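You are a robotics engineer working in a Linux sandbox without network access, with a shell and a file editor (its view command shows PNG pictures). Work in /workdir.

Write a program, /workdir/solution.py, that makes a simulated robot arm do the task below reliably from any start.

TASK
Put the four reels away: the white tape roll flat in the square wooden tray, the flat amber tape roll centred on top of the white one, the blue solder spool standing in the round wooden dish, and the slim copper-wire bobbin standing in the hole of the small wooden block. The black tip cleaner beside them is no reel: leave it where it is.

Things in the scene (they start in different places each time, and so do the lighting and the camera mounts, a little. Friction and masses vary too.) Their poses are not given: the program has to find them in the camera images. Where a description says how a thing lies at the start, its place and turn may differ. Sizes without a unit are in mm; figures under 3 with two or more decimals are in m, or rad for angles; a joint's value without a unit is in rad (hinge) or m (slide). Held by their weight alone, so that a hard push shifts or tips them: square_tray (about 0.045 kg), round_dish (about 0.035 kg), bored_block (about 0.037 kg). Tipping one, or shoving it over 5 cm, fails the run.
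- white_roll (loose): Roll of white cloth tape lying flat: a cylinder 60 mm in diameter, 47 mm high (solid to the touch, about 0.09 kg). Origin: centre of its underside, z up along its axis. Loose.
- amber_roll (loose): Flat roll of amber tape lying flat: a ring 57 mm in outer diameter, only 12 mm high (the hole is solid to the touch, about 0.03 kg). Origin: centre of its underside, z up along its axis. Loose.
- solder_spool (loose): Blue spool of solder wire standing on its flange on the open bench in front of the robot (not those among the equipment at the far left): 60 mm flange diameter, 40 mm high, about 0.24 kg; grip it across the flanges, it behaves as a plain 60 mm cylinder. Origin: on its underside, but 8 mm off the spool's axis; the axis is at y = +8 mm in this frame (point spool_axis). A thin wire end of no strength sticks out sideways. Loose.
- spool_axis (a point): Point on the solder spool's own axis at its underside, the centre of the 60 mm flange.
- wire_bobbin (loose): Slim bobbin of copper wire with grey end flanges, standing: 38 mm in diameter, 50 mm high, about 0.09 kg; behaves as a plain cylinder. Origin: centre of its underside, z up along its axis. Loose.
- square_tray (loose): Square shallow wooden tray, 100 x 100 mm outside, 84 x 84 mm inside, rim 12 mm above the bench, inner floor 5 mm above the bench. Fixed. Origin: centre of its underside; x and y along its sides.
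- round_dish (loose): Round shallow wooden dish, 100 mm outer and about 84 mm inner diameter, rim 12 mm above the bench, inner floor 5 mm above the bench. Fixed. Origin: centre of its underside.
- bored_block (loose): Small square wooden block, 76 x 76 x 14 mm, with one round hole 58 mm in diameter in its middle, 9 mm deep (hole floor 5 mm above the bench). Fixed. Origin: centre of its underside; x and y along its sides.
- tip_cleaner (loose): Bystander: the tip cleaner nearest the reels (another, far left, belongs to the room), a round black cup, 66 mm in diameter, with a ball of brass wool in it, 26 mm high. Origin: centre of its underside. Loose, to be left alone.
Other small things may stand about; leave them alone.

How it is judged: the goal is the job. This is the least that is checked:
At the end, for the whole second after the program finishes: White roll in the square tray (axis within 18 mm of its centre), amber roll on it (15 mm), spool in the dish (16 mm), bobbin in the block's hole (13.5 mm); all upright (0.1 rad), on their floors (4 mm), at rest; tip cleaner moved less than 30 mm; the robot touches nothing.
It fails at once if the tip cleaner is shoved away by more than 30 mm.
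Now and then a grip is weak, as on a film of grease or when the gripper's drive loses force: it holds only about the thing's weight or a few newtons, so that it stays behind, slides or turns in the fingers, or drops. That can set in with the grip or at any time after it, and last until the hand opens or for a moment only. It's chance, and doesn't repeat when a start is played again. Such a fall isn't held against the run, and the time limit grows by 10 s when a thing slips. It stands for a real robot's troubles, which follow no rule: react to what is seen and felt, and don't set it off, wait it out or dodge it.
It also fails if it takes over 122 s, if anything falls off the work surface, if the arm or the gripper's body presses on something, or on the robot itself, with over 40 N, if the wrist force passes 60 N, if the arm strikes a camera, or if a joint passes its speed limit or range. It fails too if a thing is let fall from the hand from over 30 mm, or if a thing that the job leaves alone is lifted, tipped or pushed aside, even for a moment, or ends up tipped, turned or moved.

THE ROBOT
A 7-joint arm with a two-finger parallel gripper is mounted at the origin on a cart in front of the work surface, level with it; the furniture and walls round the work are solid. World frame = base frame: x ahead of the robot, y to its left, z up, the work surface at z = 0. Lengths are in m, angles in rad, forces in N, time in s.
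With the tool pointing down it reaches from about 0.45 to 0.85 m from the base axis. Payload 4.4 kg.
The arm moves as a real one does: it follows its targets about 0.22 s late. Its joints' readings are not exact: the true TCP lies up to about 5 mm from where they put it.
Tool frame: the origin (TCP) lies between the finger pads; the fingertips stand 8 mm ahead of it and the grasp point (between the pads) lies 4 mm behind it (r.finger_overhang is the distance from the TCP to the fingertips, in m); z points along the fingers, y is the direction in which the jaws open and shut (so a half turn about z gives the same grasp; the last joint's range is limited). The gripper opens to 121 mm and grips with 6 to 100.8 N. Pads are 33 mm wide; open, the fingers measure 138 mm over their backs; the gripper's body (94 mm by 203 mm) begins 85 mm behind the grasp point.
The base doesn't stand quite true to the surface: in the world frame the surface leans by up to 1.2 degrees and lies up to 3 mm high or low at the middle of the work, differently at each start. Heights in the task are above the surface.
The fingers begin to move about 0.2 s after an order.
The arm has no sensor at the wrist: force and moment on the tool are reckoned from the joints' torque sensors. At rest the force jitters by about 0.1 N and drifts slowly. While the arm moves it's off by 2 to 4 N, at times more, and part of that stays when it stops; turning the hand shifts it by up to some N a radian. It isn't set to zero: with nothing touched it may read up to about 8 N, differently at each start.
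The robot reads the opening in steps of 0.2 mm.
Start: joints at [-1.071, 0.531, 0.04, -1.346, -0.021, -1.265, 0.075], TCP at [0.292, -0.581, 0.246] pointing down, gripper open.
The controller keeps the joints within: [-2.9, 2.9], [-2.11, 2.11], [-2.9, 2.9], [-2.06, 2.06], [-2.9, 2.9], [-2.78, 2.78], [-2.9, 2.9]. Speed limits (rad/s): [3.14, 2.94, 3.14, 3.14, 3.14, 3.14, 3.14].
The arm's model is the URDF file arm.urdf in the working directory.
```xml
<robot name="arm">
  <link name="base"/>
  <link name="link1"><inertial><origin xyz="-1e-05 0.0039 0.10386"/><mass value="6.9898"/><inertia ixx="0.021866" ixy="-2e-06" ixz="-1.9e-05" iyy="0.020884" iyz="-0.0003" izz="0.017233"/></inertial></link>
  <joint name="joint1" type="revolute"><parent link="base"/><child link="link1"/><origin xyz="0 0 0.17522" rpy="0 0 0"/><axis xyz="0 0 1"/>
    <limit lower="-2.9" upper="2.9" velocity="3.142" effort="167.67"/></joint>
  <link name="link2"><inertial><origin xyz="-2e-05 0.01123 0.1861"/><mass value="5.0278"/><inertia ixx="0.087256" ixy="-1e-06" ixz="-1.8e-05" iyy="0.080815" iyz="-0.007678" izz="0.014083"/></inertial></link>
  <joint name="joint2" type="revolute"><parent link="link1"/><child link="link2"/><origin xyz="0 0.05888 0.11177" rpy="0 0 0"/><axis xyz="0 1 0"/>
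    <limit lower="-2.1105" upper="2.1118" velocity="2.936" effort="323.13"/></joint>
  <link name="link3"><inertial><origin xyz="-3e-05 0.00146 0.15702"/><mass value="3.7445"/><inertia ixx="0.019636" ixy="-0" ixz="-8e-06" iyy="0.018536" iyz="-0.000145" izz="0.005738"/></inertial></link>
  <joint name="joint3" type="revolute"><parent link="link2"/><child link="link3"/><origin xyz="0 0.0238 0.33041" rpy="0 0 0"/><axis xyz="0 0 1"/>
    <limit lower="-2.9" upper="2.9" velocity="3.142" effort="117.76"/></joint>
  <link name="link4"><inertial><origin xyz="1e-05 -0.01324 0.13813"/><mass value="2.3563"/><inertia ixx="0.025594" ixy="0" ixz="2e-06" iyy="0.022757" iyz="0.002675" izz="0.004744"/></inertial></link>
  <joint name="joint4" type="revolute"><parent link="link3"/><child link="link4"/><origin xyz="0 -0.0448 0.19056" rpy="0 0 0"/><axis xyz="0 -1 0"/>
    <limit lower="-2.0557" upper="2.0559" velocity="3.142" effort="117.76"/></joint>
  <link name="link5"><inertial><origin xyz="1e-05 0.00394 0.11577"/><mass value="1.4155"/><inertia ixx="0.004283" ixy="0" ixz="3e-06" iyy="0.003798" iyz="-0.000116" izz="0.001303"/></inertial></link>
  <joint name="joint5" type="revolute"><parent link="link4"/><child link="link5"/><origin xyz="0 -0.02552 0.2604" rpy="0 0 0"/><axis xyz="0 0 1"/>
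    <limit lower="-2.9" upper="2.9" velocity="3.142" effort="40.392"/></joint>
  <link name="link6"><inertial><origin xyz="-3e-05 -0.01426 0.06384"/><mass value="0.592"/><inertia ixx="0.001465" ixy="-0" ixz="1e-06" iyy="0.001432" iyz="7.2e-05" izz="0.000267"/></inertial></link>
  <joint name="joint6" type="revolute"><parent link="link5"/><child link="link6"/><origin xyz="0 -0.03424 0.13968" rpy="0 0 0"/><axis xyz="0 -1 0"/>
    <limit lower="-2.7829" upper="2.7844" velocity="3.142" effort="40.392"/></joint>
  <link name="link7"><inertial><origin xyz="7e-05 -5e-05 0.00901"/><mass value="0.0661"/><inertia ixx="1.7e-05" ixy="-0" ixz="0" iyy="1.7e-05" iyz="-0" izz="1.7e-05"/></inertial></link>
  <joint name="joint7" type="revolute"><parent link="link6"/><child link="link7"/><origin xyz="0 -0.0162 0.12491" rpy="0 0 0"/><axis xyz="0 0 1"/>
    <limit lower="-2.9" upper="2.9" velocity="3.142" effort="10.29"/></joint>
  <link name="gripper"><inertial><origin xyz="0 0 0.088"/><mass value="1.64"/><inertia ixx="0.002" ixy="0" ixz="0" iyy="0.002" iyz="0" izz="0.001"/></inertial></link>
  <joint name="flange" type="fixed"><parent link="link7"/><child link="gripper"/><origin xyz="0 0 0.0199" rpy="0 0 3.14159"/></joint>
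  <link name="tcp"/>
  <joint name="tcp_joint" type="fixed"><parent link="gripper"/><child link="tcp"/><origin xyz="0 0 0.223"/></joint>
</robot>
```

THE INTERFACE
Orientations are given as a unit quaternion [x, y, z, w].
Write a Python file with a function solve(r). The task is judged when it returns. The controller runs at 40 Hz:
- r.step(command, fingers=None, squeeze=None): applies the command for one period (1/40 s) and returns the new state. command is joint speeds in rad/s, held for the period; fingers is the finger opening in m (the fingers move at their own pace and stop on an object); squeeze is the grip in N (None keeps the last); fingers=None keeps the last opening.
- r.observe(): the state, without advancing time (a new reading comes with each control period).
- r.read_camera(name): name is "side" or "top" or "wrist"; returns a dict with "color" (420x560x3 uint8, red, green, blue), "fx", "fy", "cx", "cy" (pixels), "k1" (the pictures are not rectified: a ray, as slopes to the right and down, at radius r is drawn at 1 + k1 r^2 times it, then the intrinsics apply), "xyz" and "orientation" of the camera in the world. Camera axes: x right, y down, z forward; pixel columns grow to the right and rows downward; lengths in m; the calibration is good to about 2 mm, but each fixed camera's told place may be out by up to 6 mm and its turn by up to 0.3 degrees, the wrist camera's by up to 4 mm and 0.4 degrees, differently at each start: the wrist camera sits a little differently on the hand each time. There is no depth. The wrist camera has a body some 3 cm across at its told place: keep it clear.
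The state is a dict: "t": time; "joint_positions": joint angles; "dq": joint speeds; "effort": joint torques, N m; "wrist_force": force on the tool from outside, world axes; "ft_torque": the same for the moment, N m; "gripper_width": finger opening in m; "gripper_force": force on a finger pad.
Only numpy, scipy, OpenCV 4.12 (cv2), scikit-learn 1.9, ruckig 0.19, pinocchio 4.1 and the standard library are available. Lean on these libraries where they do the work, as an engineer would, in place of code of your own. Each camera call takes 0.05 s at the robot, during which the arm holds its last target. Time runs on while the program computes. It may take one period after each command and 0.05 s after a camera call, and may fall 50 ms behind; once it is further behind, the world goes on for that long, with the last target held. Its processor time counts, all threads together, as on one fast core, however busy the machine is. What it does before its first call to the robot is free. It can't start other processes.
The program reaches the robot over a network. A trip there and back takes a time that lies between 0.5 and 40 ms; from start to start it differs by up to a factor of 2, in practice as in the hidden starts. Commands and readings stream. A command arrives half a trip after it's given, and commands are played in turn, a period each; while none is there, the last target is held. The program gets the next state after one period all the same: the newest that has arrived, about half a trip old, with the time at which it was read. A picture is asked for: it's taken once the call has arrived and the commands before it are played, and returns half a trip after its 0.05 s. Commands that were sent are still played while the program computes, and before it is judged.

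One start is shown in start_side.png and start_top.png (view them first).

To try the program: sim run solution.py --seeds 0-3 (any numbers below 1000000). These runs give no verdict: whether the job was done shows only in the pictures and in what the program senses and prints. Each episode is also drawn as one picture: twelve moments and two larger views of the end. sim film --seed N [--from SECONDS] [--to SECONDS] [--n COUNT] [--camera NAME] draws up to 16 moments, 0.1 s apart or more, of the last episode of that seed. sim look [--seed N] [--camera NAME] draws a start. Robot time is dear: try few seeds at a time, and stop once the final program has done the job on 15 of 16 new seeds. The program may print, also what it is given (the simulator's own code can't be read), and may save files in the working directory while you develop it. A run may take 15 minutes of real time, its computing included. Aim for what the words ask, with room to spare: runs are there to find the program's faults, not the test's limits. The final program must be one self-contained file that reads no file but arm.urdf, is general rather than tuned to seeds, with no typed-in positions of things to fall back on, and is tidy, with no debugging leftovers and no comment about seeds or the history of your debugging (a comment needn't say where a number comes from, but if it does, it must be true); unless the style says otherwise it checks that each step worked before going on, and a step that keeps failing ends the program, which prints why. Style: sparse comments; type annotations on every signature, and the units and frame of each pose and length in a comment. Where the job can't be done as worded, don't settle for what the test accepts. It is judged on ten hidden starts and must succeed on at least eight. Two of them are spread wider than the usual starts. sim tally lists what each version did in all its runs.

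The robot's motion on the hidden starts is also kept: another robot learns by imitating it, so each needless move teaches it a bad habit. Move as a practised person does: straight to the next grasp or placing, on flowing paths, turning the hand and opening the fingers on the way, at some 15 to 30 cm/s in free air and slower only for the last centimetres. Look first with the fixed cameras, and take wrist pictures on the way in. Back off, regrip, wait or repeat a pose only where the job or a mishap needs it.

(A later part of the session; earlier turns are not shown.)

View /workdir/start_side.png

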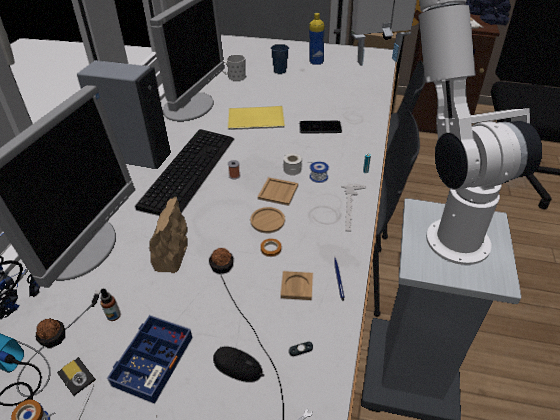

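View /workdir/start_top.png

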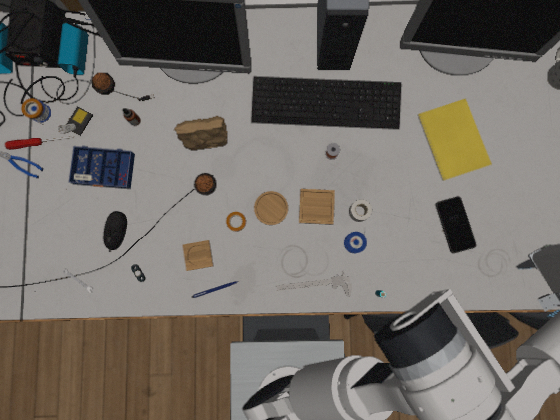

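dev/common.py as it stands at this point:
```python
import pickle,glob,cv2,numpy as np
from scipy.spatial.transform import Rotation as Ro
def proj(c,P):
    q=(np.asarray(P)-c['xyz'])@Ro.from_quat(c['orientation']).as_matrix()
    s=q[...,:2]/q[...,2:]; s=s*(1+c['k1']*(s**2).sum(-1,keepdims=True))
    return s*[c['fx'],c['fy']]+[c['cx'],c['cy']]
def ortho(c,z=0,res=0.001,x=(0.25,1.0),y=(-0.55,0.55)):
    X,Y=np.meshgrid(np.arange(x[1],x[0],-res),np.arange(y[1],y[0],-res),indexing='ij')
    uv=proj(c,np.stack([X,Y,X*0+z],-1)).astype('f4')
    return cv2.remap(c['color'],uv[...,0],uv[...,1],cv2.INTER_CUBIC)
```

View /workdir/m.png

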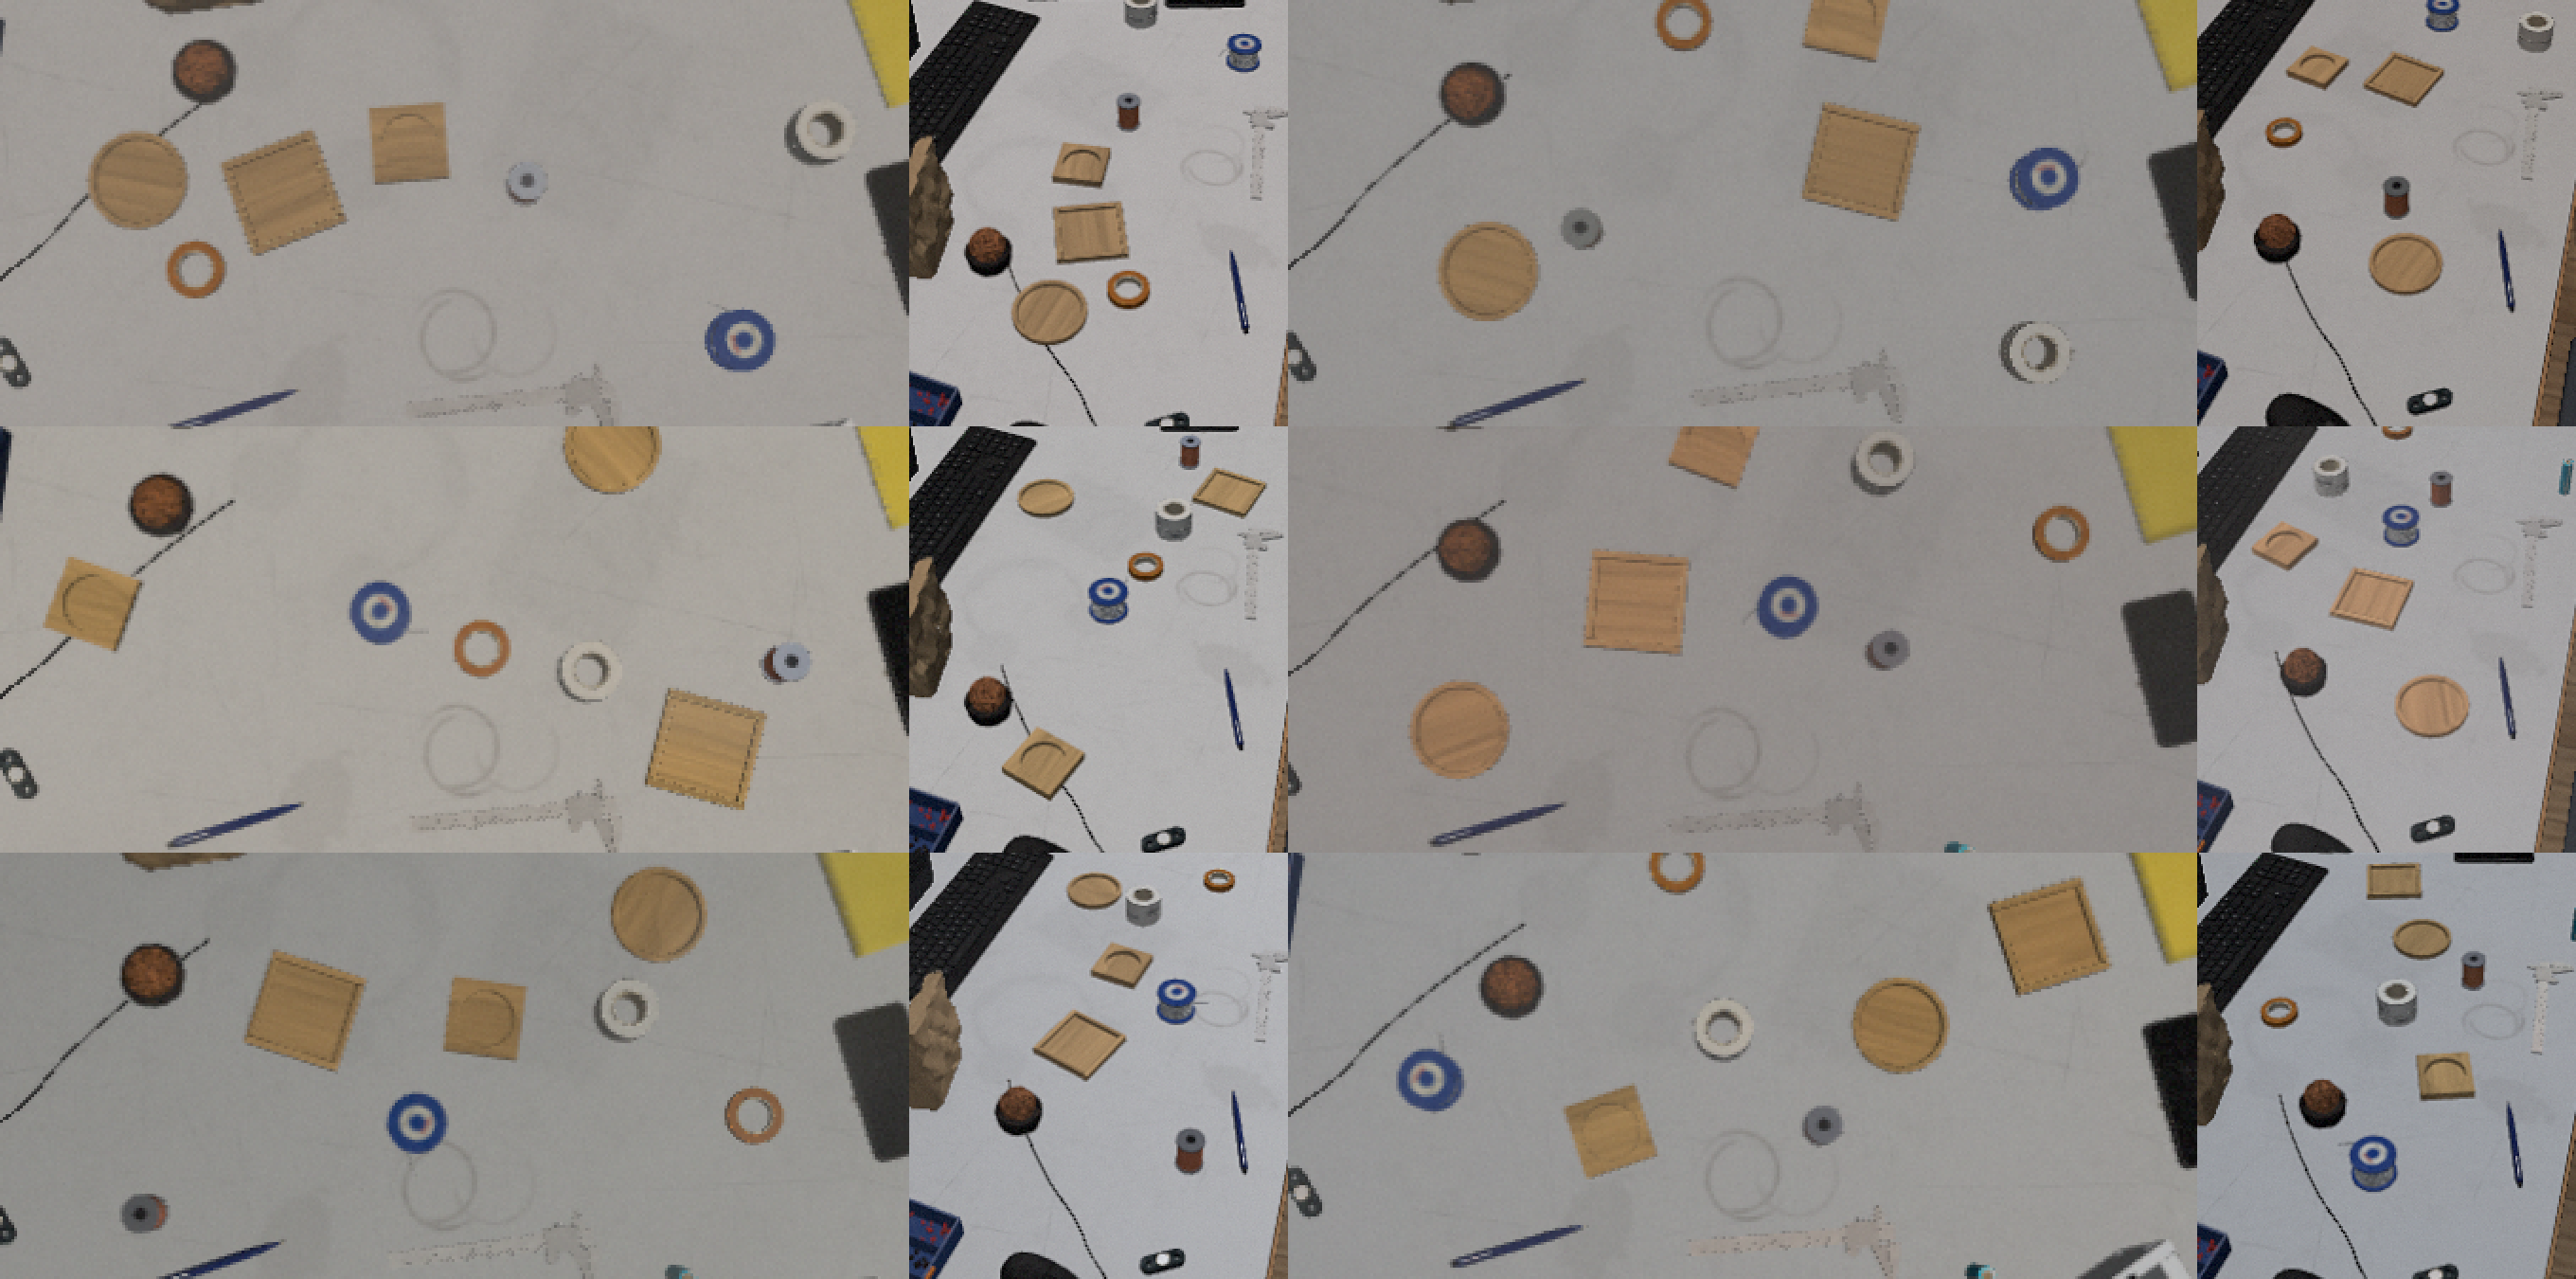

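```bash
cd /workdir; cat > dev/det.py <<'E'
import sys;sys.path.insert(0,'dev')
from common import *
RES=.002;X0,X1,Y0,Y1=.2,.9,-.66,.66
XS=np.arange(X0,X1,RES);YS=np.arange(Y0,Y1,RES)
G=np.stack(np.meshgrid(XS,YS,indexing='ij'),-1)
def plan(c,z):
    uv=proj(c,np.dstack([G,np.full(G.shape[:2],z)])).astype('f4')
    im=cv2.remap(c['color'],uv[...,0],uv[...,1],cv2.INTER_LINEAR).astype('f4')+2
    s=im[::5,::5].reshape(-1,3);l=s.min(1);a,b=np.percentile(l,[50,85])
    f=np.log(im/np.median(s[(l>=a)&(l<=b)],0)).astype('f4')
    return f.mean(-1),f[...,0]-f[...,2],f[...,0]-f[...,1]
k=np.arange(-38,39)*RES;KX,KY=np.meshgrid(k,k,indexing='ij');KR=np.hypot(KX,KY)
def avg(f,a,b,d=KR):
    m=((d>=a)&(d<b)).astype('f4');return cv2.filter2D(f,-1,m/m.sum())
def ramp(f,a,b):return np.clip((f-a)/(b-a),0,1).astype('f4')
def scores(d):
    t,s=d['top'],d['side'];o={}
    L,W,_=plan(t,.012);wood=ramp(W,.1,.3)*ramp(L,-1,-.6)
    o['dish']=np.minimum(avg(wood,0,.04),avg(wood,.04,.047))-avg(wood,.053,.06)
    for n,h in(('tray',.05),('block',.038)):
        r=[]
        for a in np.arange(0,np.pi/2,np.pi/18):
            D=np.maximum(abs(KX*np.cos(a)+KY*np.sin(a)),abs(KY*np.cos(a)-KX*np.sin(a)))
            r.append(np.minimum(avg(wood,0,h-.01,D),avg(wood,h-.01,h-.003,D))-avg(wood,h+.003,h+.01,D))
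        o[n]=np.max(r,0)
    warm=ramp(W,.1,.4)
    o['amber']=avg(warm,.021,.027)-np.maximum(avg(warm,0,.014),avg(warm,.032,.038))
    L,W,_=plan(t,.04);blue=ramp(-W,.1,.45)
    o['spool']=avg(blue,.019,.028)-np.maximum(avg(blue,.009,.013),avg(blue,.036,.044))
    L,W,_=plan(t,.047);br=ramp(L,-.15,.25)
    o['white']=avg(br,.02,.028)-np.maximum(avg(br,.008,.016),avg(br,.032,.038))-avg(ramp(abs(W),.1,.3),0,.028)
    o['white']=np.minimum(o['white'],avg(br,.02,.028)-avg(ramp(L,0,.25),.045,.06)-.3)
    L,W,_=plan(t,.05)
    hub=ramp(avg(L,.009,.016)-avg(L,0,.005),0,.35)*(1-avg(ramp(W,.0,.2),0,.016))*avg(ramp(L,-.9,-.6),.009,.016)
    L,W,R=plan(s,.025);cop=avg(ramp(R,.15,.4)*ramp(-L,.3,.6),0,.012)
    o['bobbin']=hub*(.4+.6*cv2.dilate(cop,np.ones((11,11))))
    return o
def detect(d,v=False):
    out={}
    for n,s in scores(d).items():
        i=np.unravel_index(s.argmax(),s.shape);out[n]=G[i]
        if v:print(f"{n} {s[i]:.2f}/{s[np.linalg.norm(G-G[i],axis=-1)>.04].max():.2f} r{np.hypot(*G[i]):.2f}",end=' | ')
    if v:print()
    return out
if __name__=='__main__':
    for f in sorted(glob.glob('data/cap*')+glob.glob('data/look*')): detect(pickle.load(open(f,'rb')),True)
E
time python3 dev/det.py
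```

```text
dish 1.00/0.56 r0.72 | tray 0.99/0.58 r0.54 | block 1.00/0.59 r0.43 | amber 1.00/0.39 r0.60 | spool 1.00/0.39 r0.53 | white 0.27/0.05 r0.61 | bobbin 0.94/0.43 r0.61 | 
dish 1.00/0.58 r0.45 | tray 1.00/0.57 r0.49 | block 0.99/0.56 r0.66 | amber 1.00/0.39 r0.64 | spool 0.96/0.37 r0.59 | white 0.37/0.07 r0.69 | bobbin 1.00/0.44 r0.59 | 
dish 1.00/0.56 r0.43 | tray 0.97/0.58 r0.57 | block 1.00/0.61 r0.55 | amber 1.00/0.28 r0.51 | spool 0.95/0.37 r0.64 | white 0.21/0.06 r0.66 | bobbin 0.96/0.41 r0.56 | 
dish 1.00/0.58 r0.52 | tray 0.99/0.57 r0.54 | block 1.00/0.56 r0.64 | amber 1.00/0.43 r0.51 | spool 1.00/0.36 r0.47 | white 0.26/0.06 r0.69 | bobbin 1.00/0.49 r0.55 | 
dish 1.00/0.60 r0.63 | tray 1.00/0.58 r0.43 | block 0.99/0.65 r0.49 | amber 1.00/0.31 r0.53 | spool 1.00/0.38 r0.45 | white 0.30/0.06 r0.57 | bobbin 0.57/0.40 r0.58 | 
dish 1.00/0.57 r0.63 | tray 1.00/0.58 r0.48 | block 0.99/0.63 r0.48 | amber 1.00/0.42 r0.60 | spool 1.00/0.36 r0.60 | white 0.23/0.05 r0.54 | bobbin 0.73/0.41 r0.46 | 
dish 1.00/0.59 r0.66 | tray 0.97/0.58 r0.57 | block 0.98/0.56 r0.70 | amber 1.00/0.43 r0.53 | spool 0.99/0.37 r0.58 | white 0.16/0.11 r0.58 | bobbin 0.99/0.40 r0.50 | 
dish 1.00/0.58 r0.43 | tray 1.00/0.59 r0.51 | block 0.99/0.58 r0.61 | amber 1.00/0.38 r0.55 | spool 0.96/0.27 r0.71 | white 0.24/0.14 r0.45 | bobbin 0.92/0.46 r0.53 | 
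dish 1.00/0.58 r0.67 | tray 0.99/0.58 r0.51 | block 0.99/0.56 r0.50 | amber 1.00/0.42 r0.71 | spool 0.96/0.39 r0.71 | white 0.28/0.05 r0.50 | bobbin 0.97/0.40 r0.53 | 
dish 1.00/0.60 r0.61 | tray 1.00/0.57 r0.54 | block 1.00/0.57 r0.57 | amber 1.00/0.44 r0.50 | spool 0.97/0.28 r0.47 | white 0.14/0.10 r0.69 | bobbin 0.95/0.46 r0.53 | 
dish 0.99/0.58 r0.57 | tray 1.00/0.57 r0.55 | block 0.99/0.58 r0.58 | amber 1.00/0.42 r0.72 | spool 1.00/0.39 r0.43 | white 0.16/0.11 r0.52 | bobbin 0.97/0.45 r0.65 | 
dish 1.00/0.60 r0.49 | tray 0.97/0.57 r0.56 | block 0.99/0.63 r0.70 | amber 1.00/0.39 r0.68 | spool 0.97/0.30 r0.61 | white 0.15/0.05 r0.46 | bobbin 0.96/0.45 r0.49 | 
dish 1.00/0.58 r0.42 | tray 0.96/0.56 r0.71 | block 1.00/0.57 r0.54 | amber 1.00/0.42 r0.56 | spool 1.00/0.42 r0.54 | white 0.29/0.05 r0.56 | bobbin 0.99/0.42 r0.53 | 
dish 0.99/0.58 r0.43 | tray 1.00/0.57 r0.64 | block 1.00/0.57 r0.66 | amber 1.00/0.41 r0.48 | spool 0.99/0.27 r0.47 | white 0.13/0.09 r0.58 | bobbin 0.97/0.46 r0.60 | 
dish 1.00/0.59 r0.70 | tray 1.00/0.56 r0.57 | block 1.00/0.65 r0.55 | amber 1.00/0.43 r0.56 | spool 1.00/0.44 r0.44 | white 0.22/0.07 r0.59 | bobbin 0.97/0.45 r0.45 | 
dish 0.97/0.58 r0.59 | tray 1.00/0.55 r0.56 | block 1.00/0.64 r0.50 | amber 1.00/0.30 r0.45 | spool 0.98/0.26 r0.67 | white 0.32/0.17 r0.46 | bobbin 0.98/0.47 r0.50 | 
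dish 1.00/0.59 r0.67 | tray 1.00/0.59 r0.53 | block 1.00/0.61 r0.64 | amber 1.00/0.36 r0.56 | spool 0.99/0.39 r0.63 | white 0.18/0.16 r0.47 | bobbin 0.60/0.39 r0.50 | 
dish 1.00/0.57 r0.46 | tray 1.00/0.59 r0.64 | block 1.00/0.56 r0.69 | amber 1.00/0.43 r0.55 | spool 0.96/0.38 r0.52 | white 0.20/0.05 r0.55 | bobbin 0.93/0.42 r0.65 | 
dish 0.99/0.60 r0.71 | tray 0.97/0.58 r0.46 | block 1.00/0.67 r0.63 | amber 1.00/0.43 r0.48 | spool 1.00/0.34 r0.52 | white 0.15/0.11 r0.48 | bobbin 1.00/0.39 r0.58 | 
dish 1.00/0.58 r0.47 | tray 0.99/0.59 r0.54 | block 1.00/0.63 r0.70 | amber 1.00/0.35 r0.72 | spool 0.99/0.25 r0.54 | white 0.14/0.06 r0.70 | bobbin 0.81/0.40 r0.52 | 
dish 1.00/0.57 r0.59 | tray 1.00/0.58 r0.48 | block 1.00/0.60 r0.70 | amber 1.00/0.40 r0.52 | spool 1.00/0.35 r0.43 | white 0.14/0.10 r0.45 | bobbin 0.98/0.55 r0.60 | 
dish 0.98/0.58 r0.45 | tray 1.00/0.57 r0.48 | block 1.00/0.59 r0.44 | amber 1.00/0.42 r0.67 | spool 0.97/0.38 r0.57 | white 0.16/0.09 r0.69 | bobbin 0.98/0.41 r0.54 | 
dish 0.99/0.59 r0.58 | tray 1.00/0.57 r0.45 | block 1.00/0.57 r0.57 | amber 1.00/0.42 r0.44 | spool 0.99/0.37 r0.52 | white 0.18/0.09 r0.63 | bobbin 0.96/0.40 r0.66 | 
dish 1.00/0.58 r0.52 | tray 1.00/0.58 r0.69 | block 0.98/0.57 r0.67 | amber 1.00/0.39 r0.54 | spool 1.00/0.40 r0.58 | white 0.16/0.04 r0.54 | bobbin 0.67/0.39 r0.47 | 
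dish 0.98/0.58 r0.57 | tray 0.98/0.57 r0.72 | block 1.00/0.57 r0.43 | amber 1.00/0.41 r0.70 | spool 0.98/0.37 r0.55 | white 0.24/0.12 r0.52 | bobbin 0.98/0.44 r0.44 | 
dish 1.00/0.59 r0.48 | tray 0.96/0.58 r0.61 | block 0.99/0.61 r0.68 | amber 1.00/0.37 r0.52 | spool 0.95/0.39 r0.61 | white 0.15/0.11 r0.53 | bobbin 0.96/0.43 r0.46 | 
dish 1.00/0.59 r0.60 | tray 0.99/0.57 r0.70 | block 1.00/0.60 r0.53 | amber 1.00/0.39 r0.72 | spool 1.00/0.35 r0.53 | white 0.15/0.11 r0.64 | bobbin 0.86/0.40 r0.70 | 
dish 0.99/0.56 r0.56 | tray 0.99/0.57 r0.63 | block 1.00/0.60 r0.53 | amber 1.00/0.30 r0.70 | spool 1.00/0.39 r0.45 | white 0.31/0.18 r0.45 | bobbin 0.52/0.44 r0.69 | 

real	1m23.610s
user	1m22.610s
sys	0m1.962s
```

```bash
cd /workdir; cat > dev/mk_explore.py <<'E'
import sys;sys.path.insert(0,'dev')
import pickle,det
d=pickle.load(open('data/cap_0_85921.pkl','rb'))
P={k:v.round(4).tolist() for k,v in det.detect(d).items()};print(P)
open('dev/explore.py','w').write(f"P={P}\n"+'''
import pickle,time,numpy as np,pinocchio as pin
from scipy.spatial.transform import Rotation as Ro
m=pin.buildModelFromUrdf('arm.urdf');D=m.createData();F=m.getFrameId('tcp')
def solve(r):
    log=[];pics=[]
    s=r.observe();q=s['joint_positions'].copy()
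    pin.framesForwardKinematics(m,D,q);T=D.oMf[F]
    cur=np.r_[T.translation,np.arctan2(T.rotation[1,0],T.rotation[0,0]),q[2]]
    def step(p,f=None,sq=None):
        nonlocal q,s,cur
        R=Ro.from_euler('z',p[3]).as_matrix()@np.diag([1,-1,-1.]);n=q.copy()
        for _ in range(2):
            J=pin.computeFrameJacobian(m,D,n,F,pin.LOCAL_WORLD_ALIGNED);pin.framesForwardKinematics(m,D,n);T=D.oMf[F]
            n=n+np.linalg.solve(np.vstack([J,np.eye(7)[2]]),np.r_[p[:3]-T.translation,pin.log3(R@T.rotation.T),p[4]-n[2]])
        s=r.step((n-q)*40,f,sq);q=n;cur=np.array(p);log.append(dict(s,qc=q.copy(),pc=cur.copy(),f=f))
    def pic(tag):
        t0=r.observe()['t'];c=r.read_camera('wrist');pics.append(dict(c,tag=tag,t0=t0,state=r.observe(),i=len(log)))
    def go(p,T,at=(),tag='',f=None):
        a=cur.copy();N=int(T*40)
        for i in range(1,N+1):
            u=i/N;step(a+(np.array(p)-a)*(u**3*(10-15*u+6*u*u)),f)
            if any(i==int(N*x) for x in at):pic(tag)
    def wait(T,f=None,sq=None):
        for _ in range(int(T*40)):step(cur,f,sq)
    def touch(x,y,yaw):
        go([x,y,.1,yaw,-.75],1.2);go([x,y,.022,yaw,-.75],1.);wait(.5);f0=s['wrist_force'][2]
        while s['wrist_force'][2]-f0<6 and cur[2]>-.01:step(cur-[0,0,.006/40,0,0])
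        wait(.4);print('touch',cur,s['wrist_force'][2]-f0);pic('touch');go(cur+[0,0,.12,0,0],1)
    for k,(n,yaw) in enumerate((('bobbin',-.8),('white',-.3),('dish',0),('block',0.),('spool',.3),('amber',.9),('tray',.8))):
        x,y=P[n]
        go([x,y,.15,yaw,-.75],2.4 if k==0 else 1.9 if n in('block','tray') else 1.2,(.6,),n);wait(.4);pic(n)
        go([x,y,.08,yaw,-.75],.7,(.7,),n);wait(.4);pic(n)
        if n=='dish':
            wait(1.,.06,20);pic('w60');wait(1.,.121)
        go([x,y,.14,yaw,-.75],.6)
        if n=='white':touch(.6,-.07,0)
    pickle.dump((log,pics),open('data/explore.pkl','wb'))
''')
E
python3 dev/mk_explore.py; time sim run dev/explore.py --seeds 0
```

```text
{'dish': [0.682, -0.22], 'tray': [0.344, 0.412], 'block': [0.434, -0.004], 'amber': [0.57, 0.196], 'spool': [0.52, 0.074], 'white': [0.578, -0.204], 'bobbin': [0.522, -0.324]}
seed 0: ran (37.31 s)
  peaks (forces smoothed over 0.04 s; joint_speed as a share of its limit): {'wrist_N': 16.9, 'joint_speed': 0.25}
  printed:
    touch [ 0.6    -0.07    0.0088  0.     -0.75  ] 16.70553993954026
seed 0 drawn, picture: /workdir/pics/film_5_0.png
1 run

real	0m54.622s
user	0m0.037s
sys	0m0.000s
```

```bash
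cd /workdir; cat > dev/an.py <<'E'
import sys;sys.path.insert(0,'dev')
from common import *
import pinocchio as pin
np.set_printoptions(precision=4,suppress=True,linewidth=200)
m=pin.buildModelFromUrdf('arm.urdf');D=m.createData();F=m.getFrameId('tcp')
def fk(q):
    pin.framesForwardKinematics(m,D,q);return D.oMf[F].copy()
log,pics=pickle.load(open('data/explore.pkl','rb'))
t=np.array([l['t'] for l in log]);P=np.array([fk(l['joint_positions']).translation for l in log]);C=np.array([l['pc'][:3] for l in log]);Fz=np.array([l['wrist_force'] for l in log])
for p in pics:
    T=fk(p['state']['joint_positions']);print(p['tag'],p['i'],round(p['t0'],3),round(p['state']['t'],3),round(t[min(p['i'],len(t)-1)],3),T.rotation.T@(p['xyz']-T.translation)*1e3,(P[p['i']-1]-C[p['i']-1])*1e3)
i=[p['i'] for p in pics if p['tag']=='touch'][0]
for j in range(i-50,i+12,2):print(round(t[j],3),C[j,2]*1e3,P[j]*1e3,Fz[j])
i=[p['i'] for p in pics if p['tag']=='w60'][0]
print([(round(l['t']-log[i-41]['t'],2),round(l['gripper_width']*1e3,1)) for l in log[i-40:i+40:2]])
for j in range(45,125,3):print(round(t[j],3),C[j]*1e3,P[j]*1e3,Fz[j])
o=[p['color'] for p in pics][:24]
o+= [o[0]*0]*(24-len(o))
cv2.imwrite('m.png',np.vstack([np.hstack([x[:320] for x in o[i:i+4]]) for i in range(0,24,4)])[...,::-1])
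E
python3 dev/an.py
```

View /workdir/m.png

View /workdir/pics/film_5_0.png

```text
bobbin 57 1.425 1.492 1.517 [  83.4995    9.1793 -207.0836] [-37.2415 -42.4451  16.7899]
bobbin 112 2.867 2.933 2.958 [  80.2884   -6.9301 -202.7392] [-0.3333 -0.6002  0.3316]
bobbin 131 3.408 3.475 3.5 [  80.3852   -7.002  -212.4718] [ 0.747  -0.1638 35.615 ]
bobbin 156 4.1 4.167 4.192 [  80.2717   -7.141  -202.7908] [ 0.2455 -0.1136  0.8645]
white 208 5.467 5.533 5.558 [  82.09      7.4489 -201.8099] [-17.359  -38.485   -3.0834]
white 244 6.433 6.5 6.525 [  80.2662   -6.9822 -202.6322] [-0.2109 -0.4453 -0.029 ]
white 263 6.975 7.042 7.067 [  80.3515   -6.9403 -212.5351] [ 0.6892 -0.1526 35.781 ]
white 288 7.667 7.733 7.758 [  80.2883   -7.1385 -202.7909] [ 0.2608 -0.0714  0.8652]
touch 524 13.633 13.7 13.725 [  80.2774   -7.062  -202.6741] [ 0.085  -0.1802  1.4029]
dish 592 15.4 15.467 15.492 [  73.3834  -19.7536 -200.9658] [-25.5556  48.2303  -6.4157]
dish 628 16.367 16.433 16.458 [  80.1851   -7.0286 -202.6946] [-0.0099  0.7726  0.3795]
dish 647 16.908 16.975 17.0 [  80.3332   -7.0408 -212.5014] [ 0.2993 -1.0007 35.6256]
dish 672 17.6 17.667 17.692 [  80.2891   -7.0661 -202.7934] [0.2726 0.054  0.7576]
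w60 712 18.667 18.733 18.758 [  80.2761   -7.0656 -202.6707] [ 0.0226  0.0382 -0.0267]
block 821 21.458 21.525 21.55 [  94.2141    5.2042 -201.9749] [ 52.4595 -45.5079  -1.3856]
block 868 22.7 22.767 22.792 [  80.341    -6.924  -202.6554] [ 0.2255 -0.8488 -0.1152]
block 887 23.242 23.308 23.333 [  80.2844   -7.0536 -212.2287] [ 0.6567  1.119  35.5057]
block 912 23.933 24.0 24.025 [  80.2881   -7.0601 -202.7897] [0.2851 0.2746 0.6618]
spool 964 25.3 25.367 25.392 [  72.408     0.4961 -201.8767] [-27.0098 -24.9962  -3.2068]
spool 1000 26.267 26.333 26.358 [  80.2058   -7.0568 -202.6572] [-0.2317 -0.3007  0.1825]
spool 1019 26.808 26.875 26.9 [  80.3813   -7.1764 -212.4458] [ 0.6156  1.2708 35.531 ]
spool 1044 27.5 27.567 27.592 [  80.2849   -7.0481 -202.7862] [ 0.3006 -0.0571  0.8202]
amber 1096 28.867 28.933 28.958 [  71.5347    3.3582 -201.8424] [-15.6271 -39.7766  -2.9974]
amber 1132 29.833 29.9 29.925 [  80.1951   -7.0347 -202.6736] [-0.1552 -0.3193  0.0657]
amber 1151 30.375 30.442 30.467 [  80.2413   -6.8397 -212.4593] [ 0.4637  0.8676 35.4807]
amber 1176 31.067 31.133 31.158 [  80.3214   -7.1111 -202.762 ] [0.2005 0.2309 0.734 ]
tray 1245 32.858 32.925 32.95 [  79.4953   10.154  -202.0649] [ 47.452  -44.2405  -1.6231]
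tray 1292 34.1 34.167 34.192 [  80.2587   -6.9405 -202.7306] [ 0.7404 -0.6628  0.2421]
tray 1311 34.642 34.708 34.733 [  80.3544   -7.0156 -212.5016] [-0.3223  1.229  35.5387]
tray 1336 35.333 35.4 35.425 [  80.2896   -7.0536 -202.7894] [-0.1007  0.4274  0.6119]
12.408 13.749999999999947 [600.0044 -70.1882  15.1428] [-3.1116  2.5505 -5.136 ]
12.458 13.449999999999944 [600.0057 -70.1855  14.8434] [-2.6601  2.5213 -5.1506]
12.508 13.149999999999944 [600.0032 -70.1859  14.5416] [-1.4248  2.6426 -4.7735]
12.558 12.849999999999941 [600.0048 -70.1822  14.2436] [-1.955   2.65   -4.9438]
12.608 12.54999999999994 [600.0059 -70.1884  13.9441] [-1.5172  2.5844 -4.8367]
12.658 12.249999999999938 [600.0072 -70.1812  13.6425] [-1.4784  2.5544 -4.8   ]
12.708 11.949999999999937 [600.006  -70.1849  13.3428] [-1.6349  2.6388 -4.8568]
12.758 11.649999999999935 [600.0065 -70.1855  13.0445] [-1.7459  2.9743 -4.6149]
12.808 11.349999999999934 [600.003  -70.1844  12.7419] [-1.1098  3.3506 -4.9809]
12.858 11.049999999999931 [600.0067 -70.1869  12.4441] [-1.4705  2.2646 -4.7363]
12.908 10.749999999999929 [600.0043 -70.1868  12.1431] [-1.8173  1.9758 -4.6496]
12.958 10.449999999999928 [600.0061 -70.1861  11.844 ] [-1.5453  1.5437 -4.5625]
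13.008 10.149999999999926 [600.0065 -70.1802  11.5436] [-1.1816  1.7743 -4.3838]
13.058 9.849999999999925 [600.007  -70.1838  11.2449] [-1.1401  1.8152 -4.5143]
13.108 9.549999999999923 [600.0057 -70.1874  10.9429] [-1.5257  2.2105 -4.5795]
13.158 9.249999999999922 [600.0056 -70.1882  10.6444] [-1.6505  2.1727 -4.6336]
13.208 8.94999999999992 [600.0098 -70.1829  10.3477] [-1.8353  1.7056 -3.9643]
13.258 8.799999999999919 [600.0195 -70.1781  10.2626] [-2.9562  1.3031  6.1179]
13.308 8.799999999999919 [600.0385 -70.1727  10.251 ] [-3.5054  0.7482  6.3448]
13.358 8.799999999999919 [600.0524 -70.172   10.2272] [-4.3706  1.0746  8.9594]
13.408 8.799999999999919 [600.0649 -70.1776  10.2162] [-5.3337  1.4682 10.0625]
13.458 8.799999999999919 [600.0742 -70.1804  10.2067] [-5.8517  1.9265 10.8405]
13.508 8.799999999999919 [600.0772 -70.182   10.2035] [-6.0681  2.0288 11.3802]
13.558 8.799999999999919 [600.0819 -70.1815  10.2027] [-6.2392  1.9852 11.5931]
13.608 8.799999999999919 [600.0828 -70.1795  10.2012] [-6.1619  2.1007 11.7103]
13.725 8.818053906249919 [600.0884 -70.183   10.2021] [-6.4568  1.8632 11.6759]
13.775 9.251005468749918 [600.0891 -70.1837  10.201 ] [-6.2969  1.9961 11.7161]
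13.825 10.726269531249919 [600.0834 -70.1837  10.1987] [-6.2286  2.0099 11.7827]
13.875 13.66122109374992 [600.0889 -70.1835  10.2004] [-6.296   2.039  11.8305]
13.925 18.27073515624992 [600.0838 -70.1787  10.2103] [-5.8527  1.3893 10.3662]
13.975 24.59418671874992 [600.0548 -70.2459  10.3813] [-3.9467  2.6543 -5.2321]
[(0.09, 121.1), (0.14, 121.1), (0.19, 121.1), (0.24, 121.1), (0.29, 120.5), (0.34, 115.5), (0.39, 108.5), (0.44, 100.6), (0.49, 92.5), (0.54, 84.3), (0.59, 76.0), (0.64, 67.8), (0.69, 62.7), (0.74, 61.0), (0.79, 60.3), (0.84, 60.2), (0.89, 60.0), (0.94, 60.0), (0.99, 60.0), (1.04, 60.0), (1.16, 60.0), (1.21, 60.0), (1.26, 60.0), (1.31, 60.0), (1.36, 60.6), (1.41, 65.6), (1.46, 72.6), (1.51, 80.5), (1.56, 88.6), (1.61, 96.8), (1.66, 105.1), (1.71, 113.3), (1.76, 118.4), (1.81, 120.0), (1.86, 120.6), (1.91, 121.0), (1.96, 121.0), (2.01, 121.0), (2.06, 121.0), (2.11, 121.0)]
1.15 [ 398.0447 -462.3592  201.9923] [ 361.82   -503.6348  218.4154] [ 0.897   2.1187 -5.8105]
1.225 [ 411.5076 -447.3319  196.3454] [ 374.243  -489.8307  213.207 ] [ 0.4991  1.6803 -5.744 ]
1.3 [ 424.9004 -432.3828  190.7279] [ 387.1674 -475.4345  207.7801] [ 0.2341  3.1203 -5.5158]
1.375 [ 438.015  -417.7443  185.227 ] [ 400.3851 -460.6605  202.2089] [ 0.2833  2.5644 -6.9195]
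1.517 [ 450.6498 -403.6413  179.9275] [ 425.4004 -432.5781  191.6145] [ 0.6761  3.5124 -5.0413]
1.592 [ 462.6145 -390.2862  174.9089] [ 436.3809 -419.927   186.66  ] [ 1.004   4.4582 -6.2436]
1.667 [ 473.7357 -377.8728  170.2442] [ 445.0618 -409.8283  182.9036] [-0.4451  3.6969 -5.9065]
1.742 [ 483.8609 -366.5709  165.9972] [ 453.9265 -399.063   178.9733] [ 1.4871  2.9707 -6.0342]
1.817 [ 492.8643 -356.5214  162.2208] [ 463.9006 -387.7717  174.7006] [ 0.7125  3.0397 -6.0459]
1.892 [ 500.651  -347.8298  158.9547] [ 474.3483 -376.6491  170.2449] [ 0.8891  3.6991 -5.7132]
1.967 [ 507.1626 -340.5615  156.2235] [ 484.1706 -365.9751  166.0275] [ 0.7865  3.7955 -6.0325]
2.042 [ 512.3817 -334.736   154.0344] [ 492.8506 -356.1044  162.2617] [ 0.6334  3.5938 -6.5269]
2.117 [ 516.3368 -330.3212  152.3754] [ 500.4199 -347.5576  159.0437] [-0.346   3.1908 -6.19  ]
2.192 [ 519.1078 -327.2283  151.2131] [ 506.7739 -340.3963  156.3699] [ 0.6579  2.8472 -5.3719]
2.267 [ 520.83   -325.306   150.4908] [ 511.8402 -334.7153  154.2724] [-0.7737  3.3045 -5.6781]
2.342 [ 521.6999 -324.3349  150.1259] [ 515.6515 -330.6359  152.6828] [ 0.8038  3.2215 -7.2243]
2.417 [ 521.9799 -324.0225  150.0085] [ 518.2778 -327.8847  151.5672] [ 0.02    3.2429 -5.991 ]
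2.492 [ 522. -324.  150.] [ 519.9149 -326.2139  150.8891] [ 0.3377  2.4258 -7.1317]
2.567 [ 522. -324.  150.] [ 520.8191 -325.3429  150.5628] [ 0.7978  2.9344 -5.7416]
2.642 [ 522. -324.  150.] [ 521.2558 -324.963   150.454 ] [ 0.9725  2.9325 -5.8804]
2.717 [ 522. -324.  150.] [ 521.4654 -324.8092  150.4319] [ 0.2563  3.0524 -6.2853]
2.792 [ 522. -324.  150.] [ 521.5792 -324.715   150.3993] [ 0.2017  2.9741 -6.0417]
2.867 [ 522. -324.  150.] [ 521.6667 -324.6002  150.3316] [-0.1078  2.4286 -6.0029]
3.008 [ 522.     -324.      149.2715] [ 521.7958 -324.3768  150.178 ] [ 0.4563  3.0219 -5.9945]
3.083 [ 522.     -324.      145.1364] [ 521.8619 -324.2676  150.1059] [ 1.2217  3.0122 -6.2845]
3.158 [ 522.     -324.      136.5208] [ 522.0197 -324.0446  149.7229] [ 0.4877  2.5829 -6.0111]
3.233 [ 522.     -324.      124.2482] [ 522.6688 -324.1835  147.6664] [ 0.7521  3.0953 -4.0214]
```

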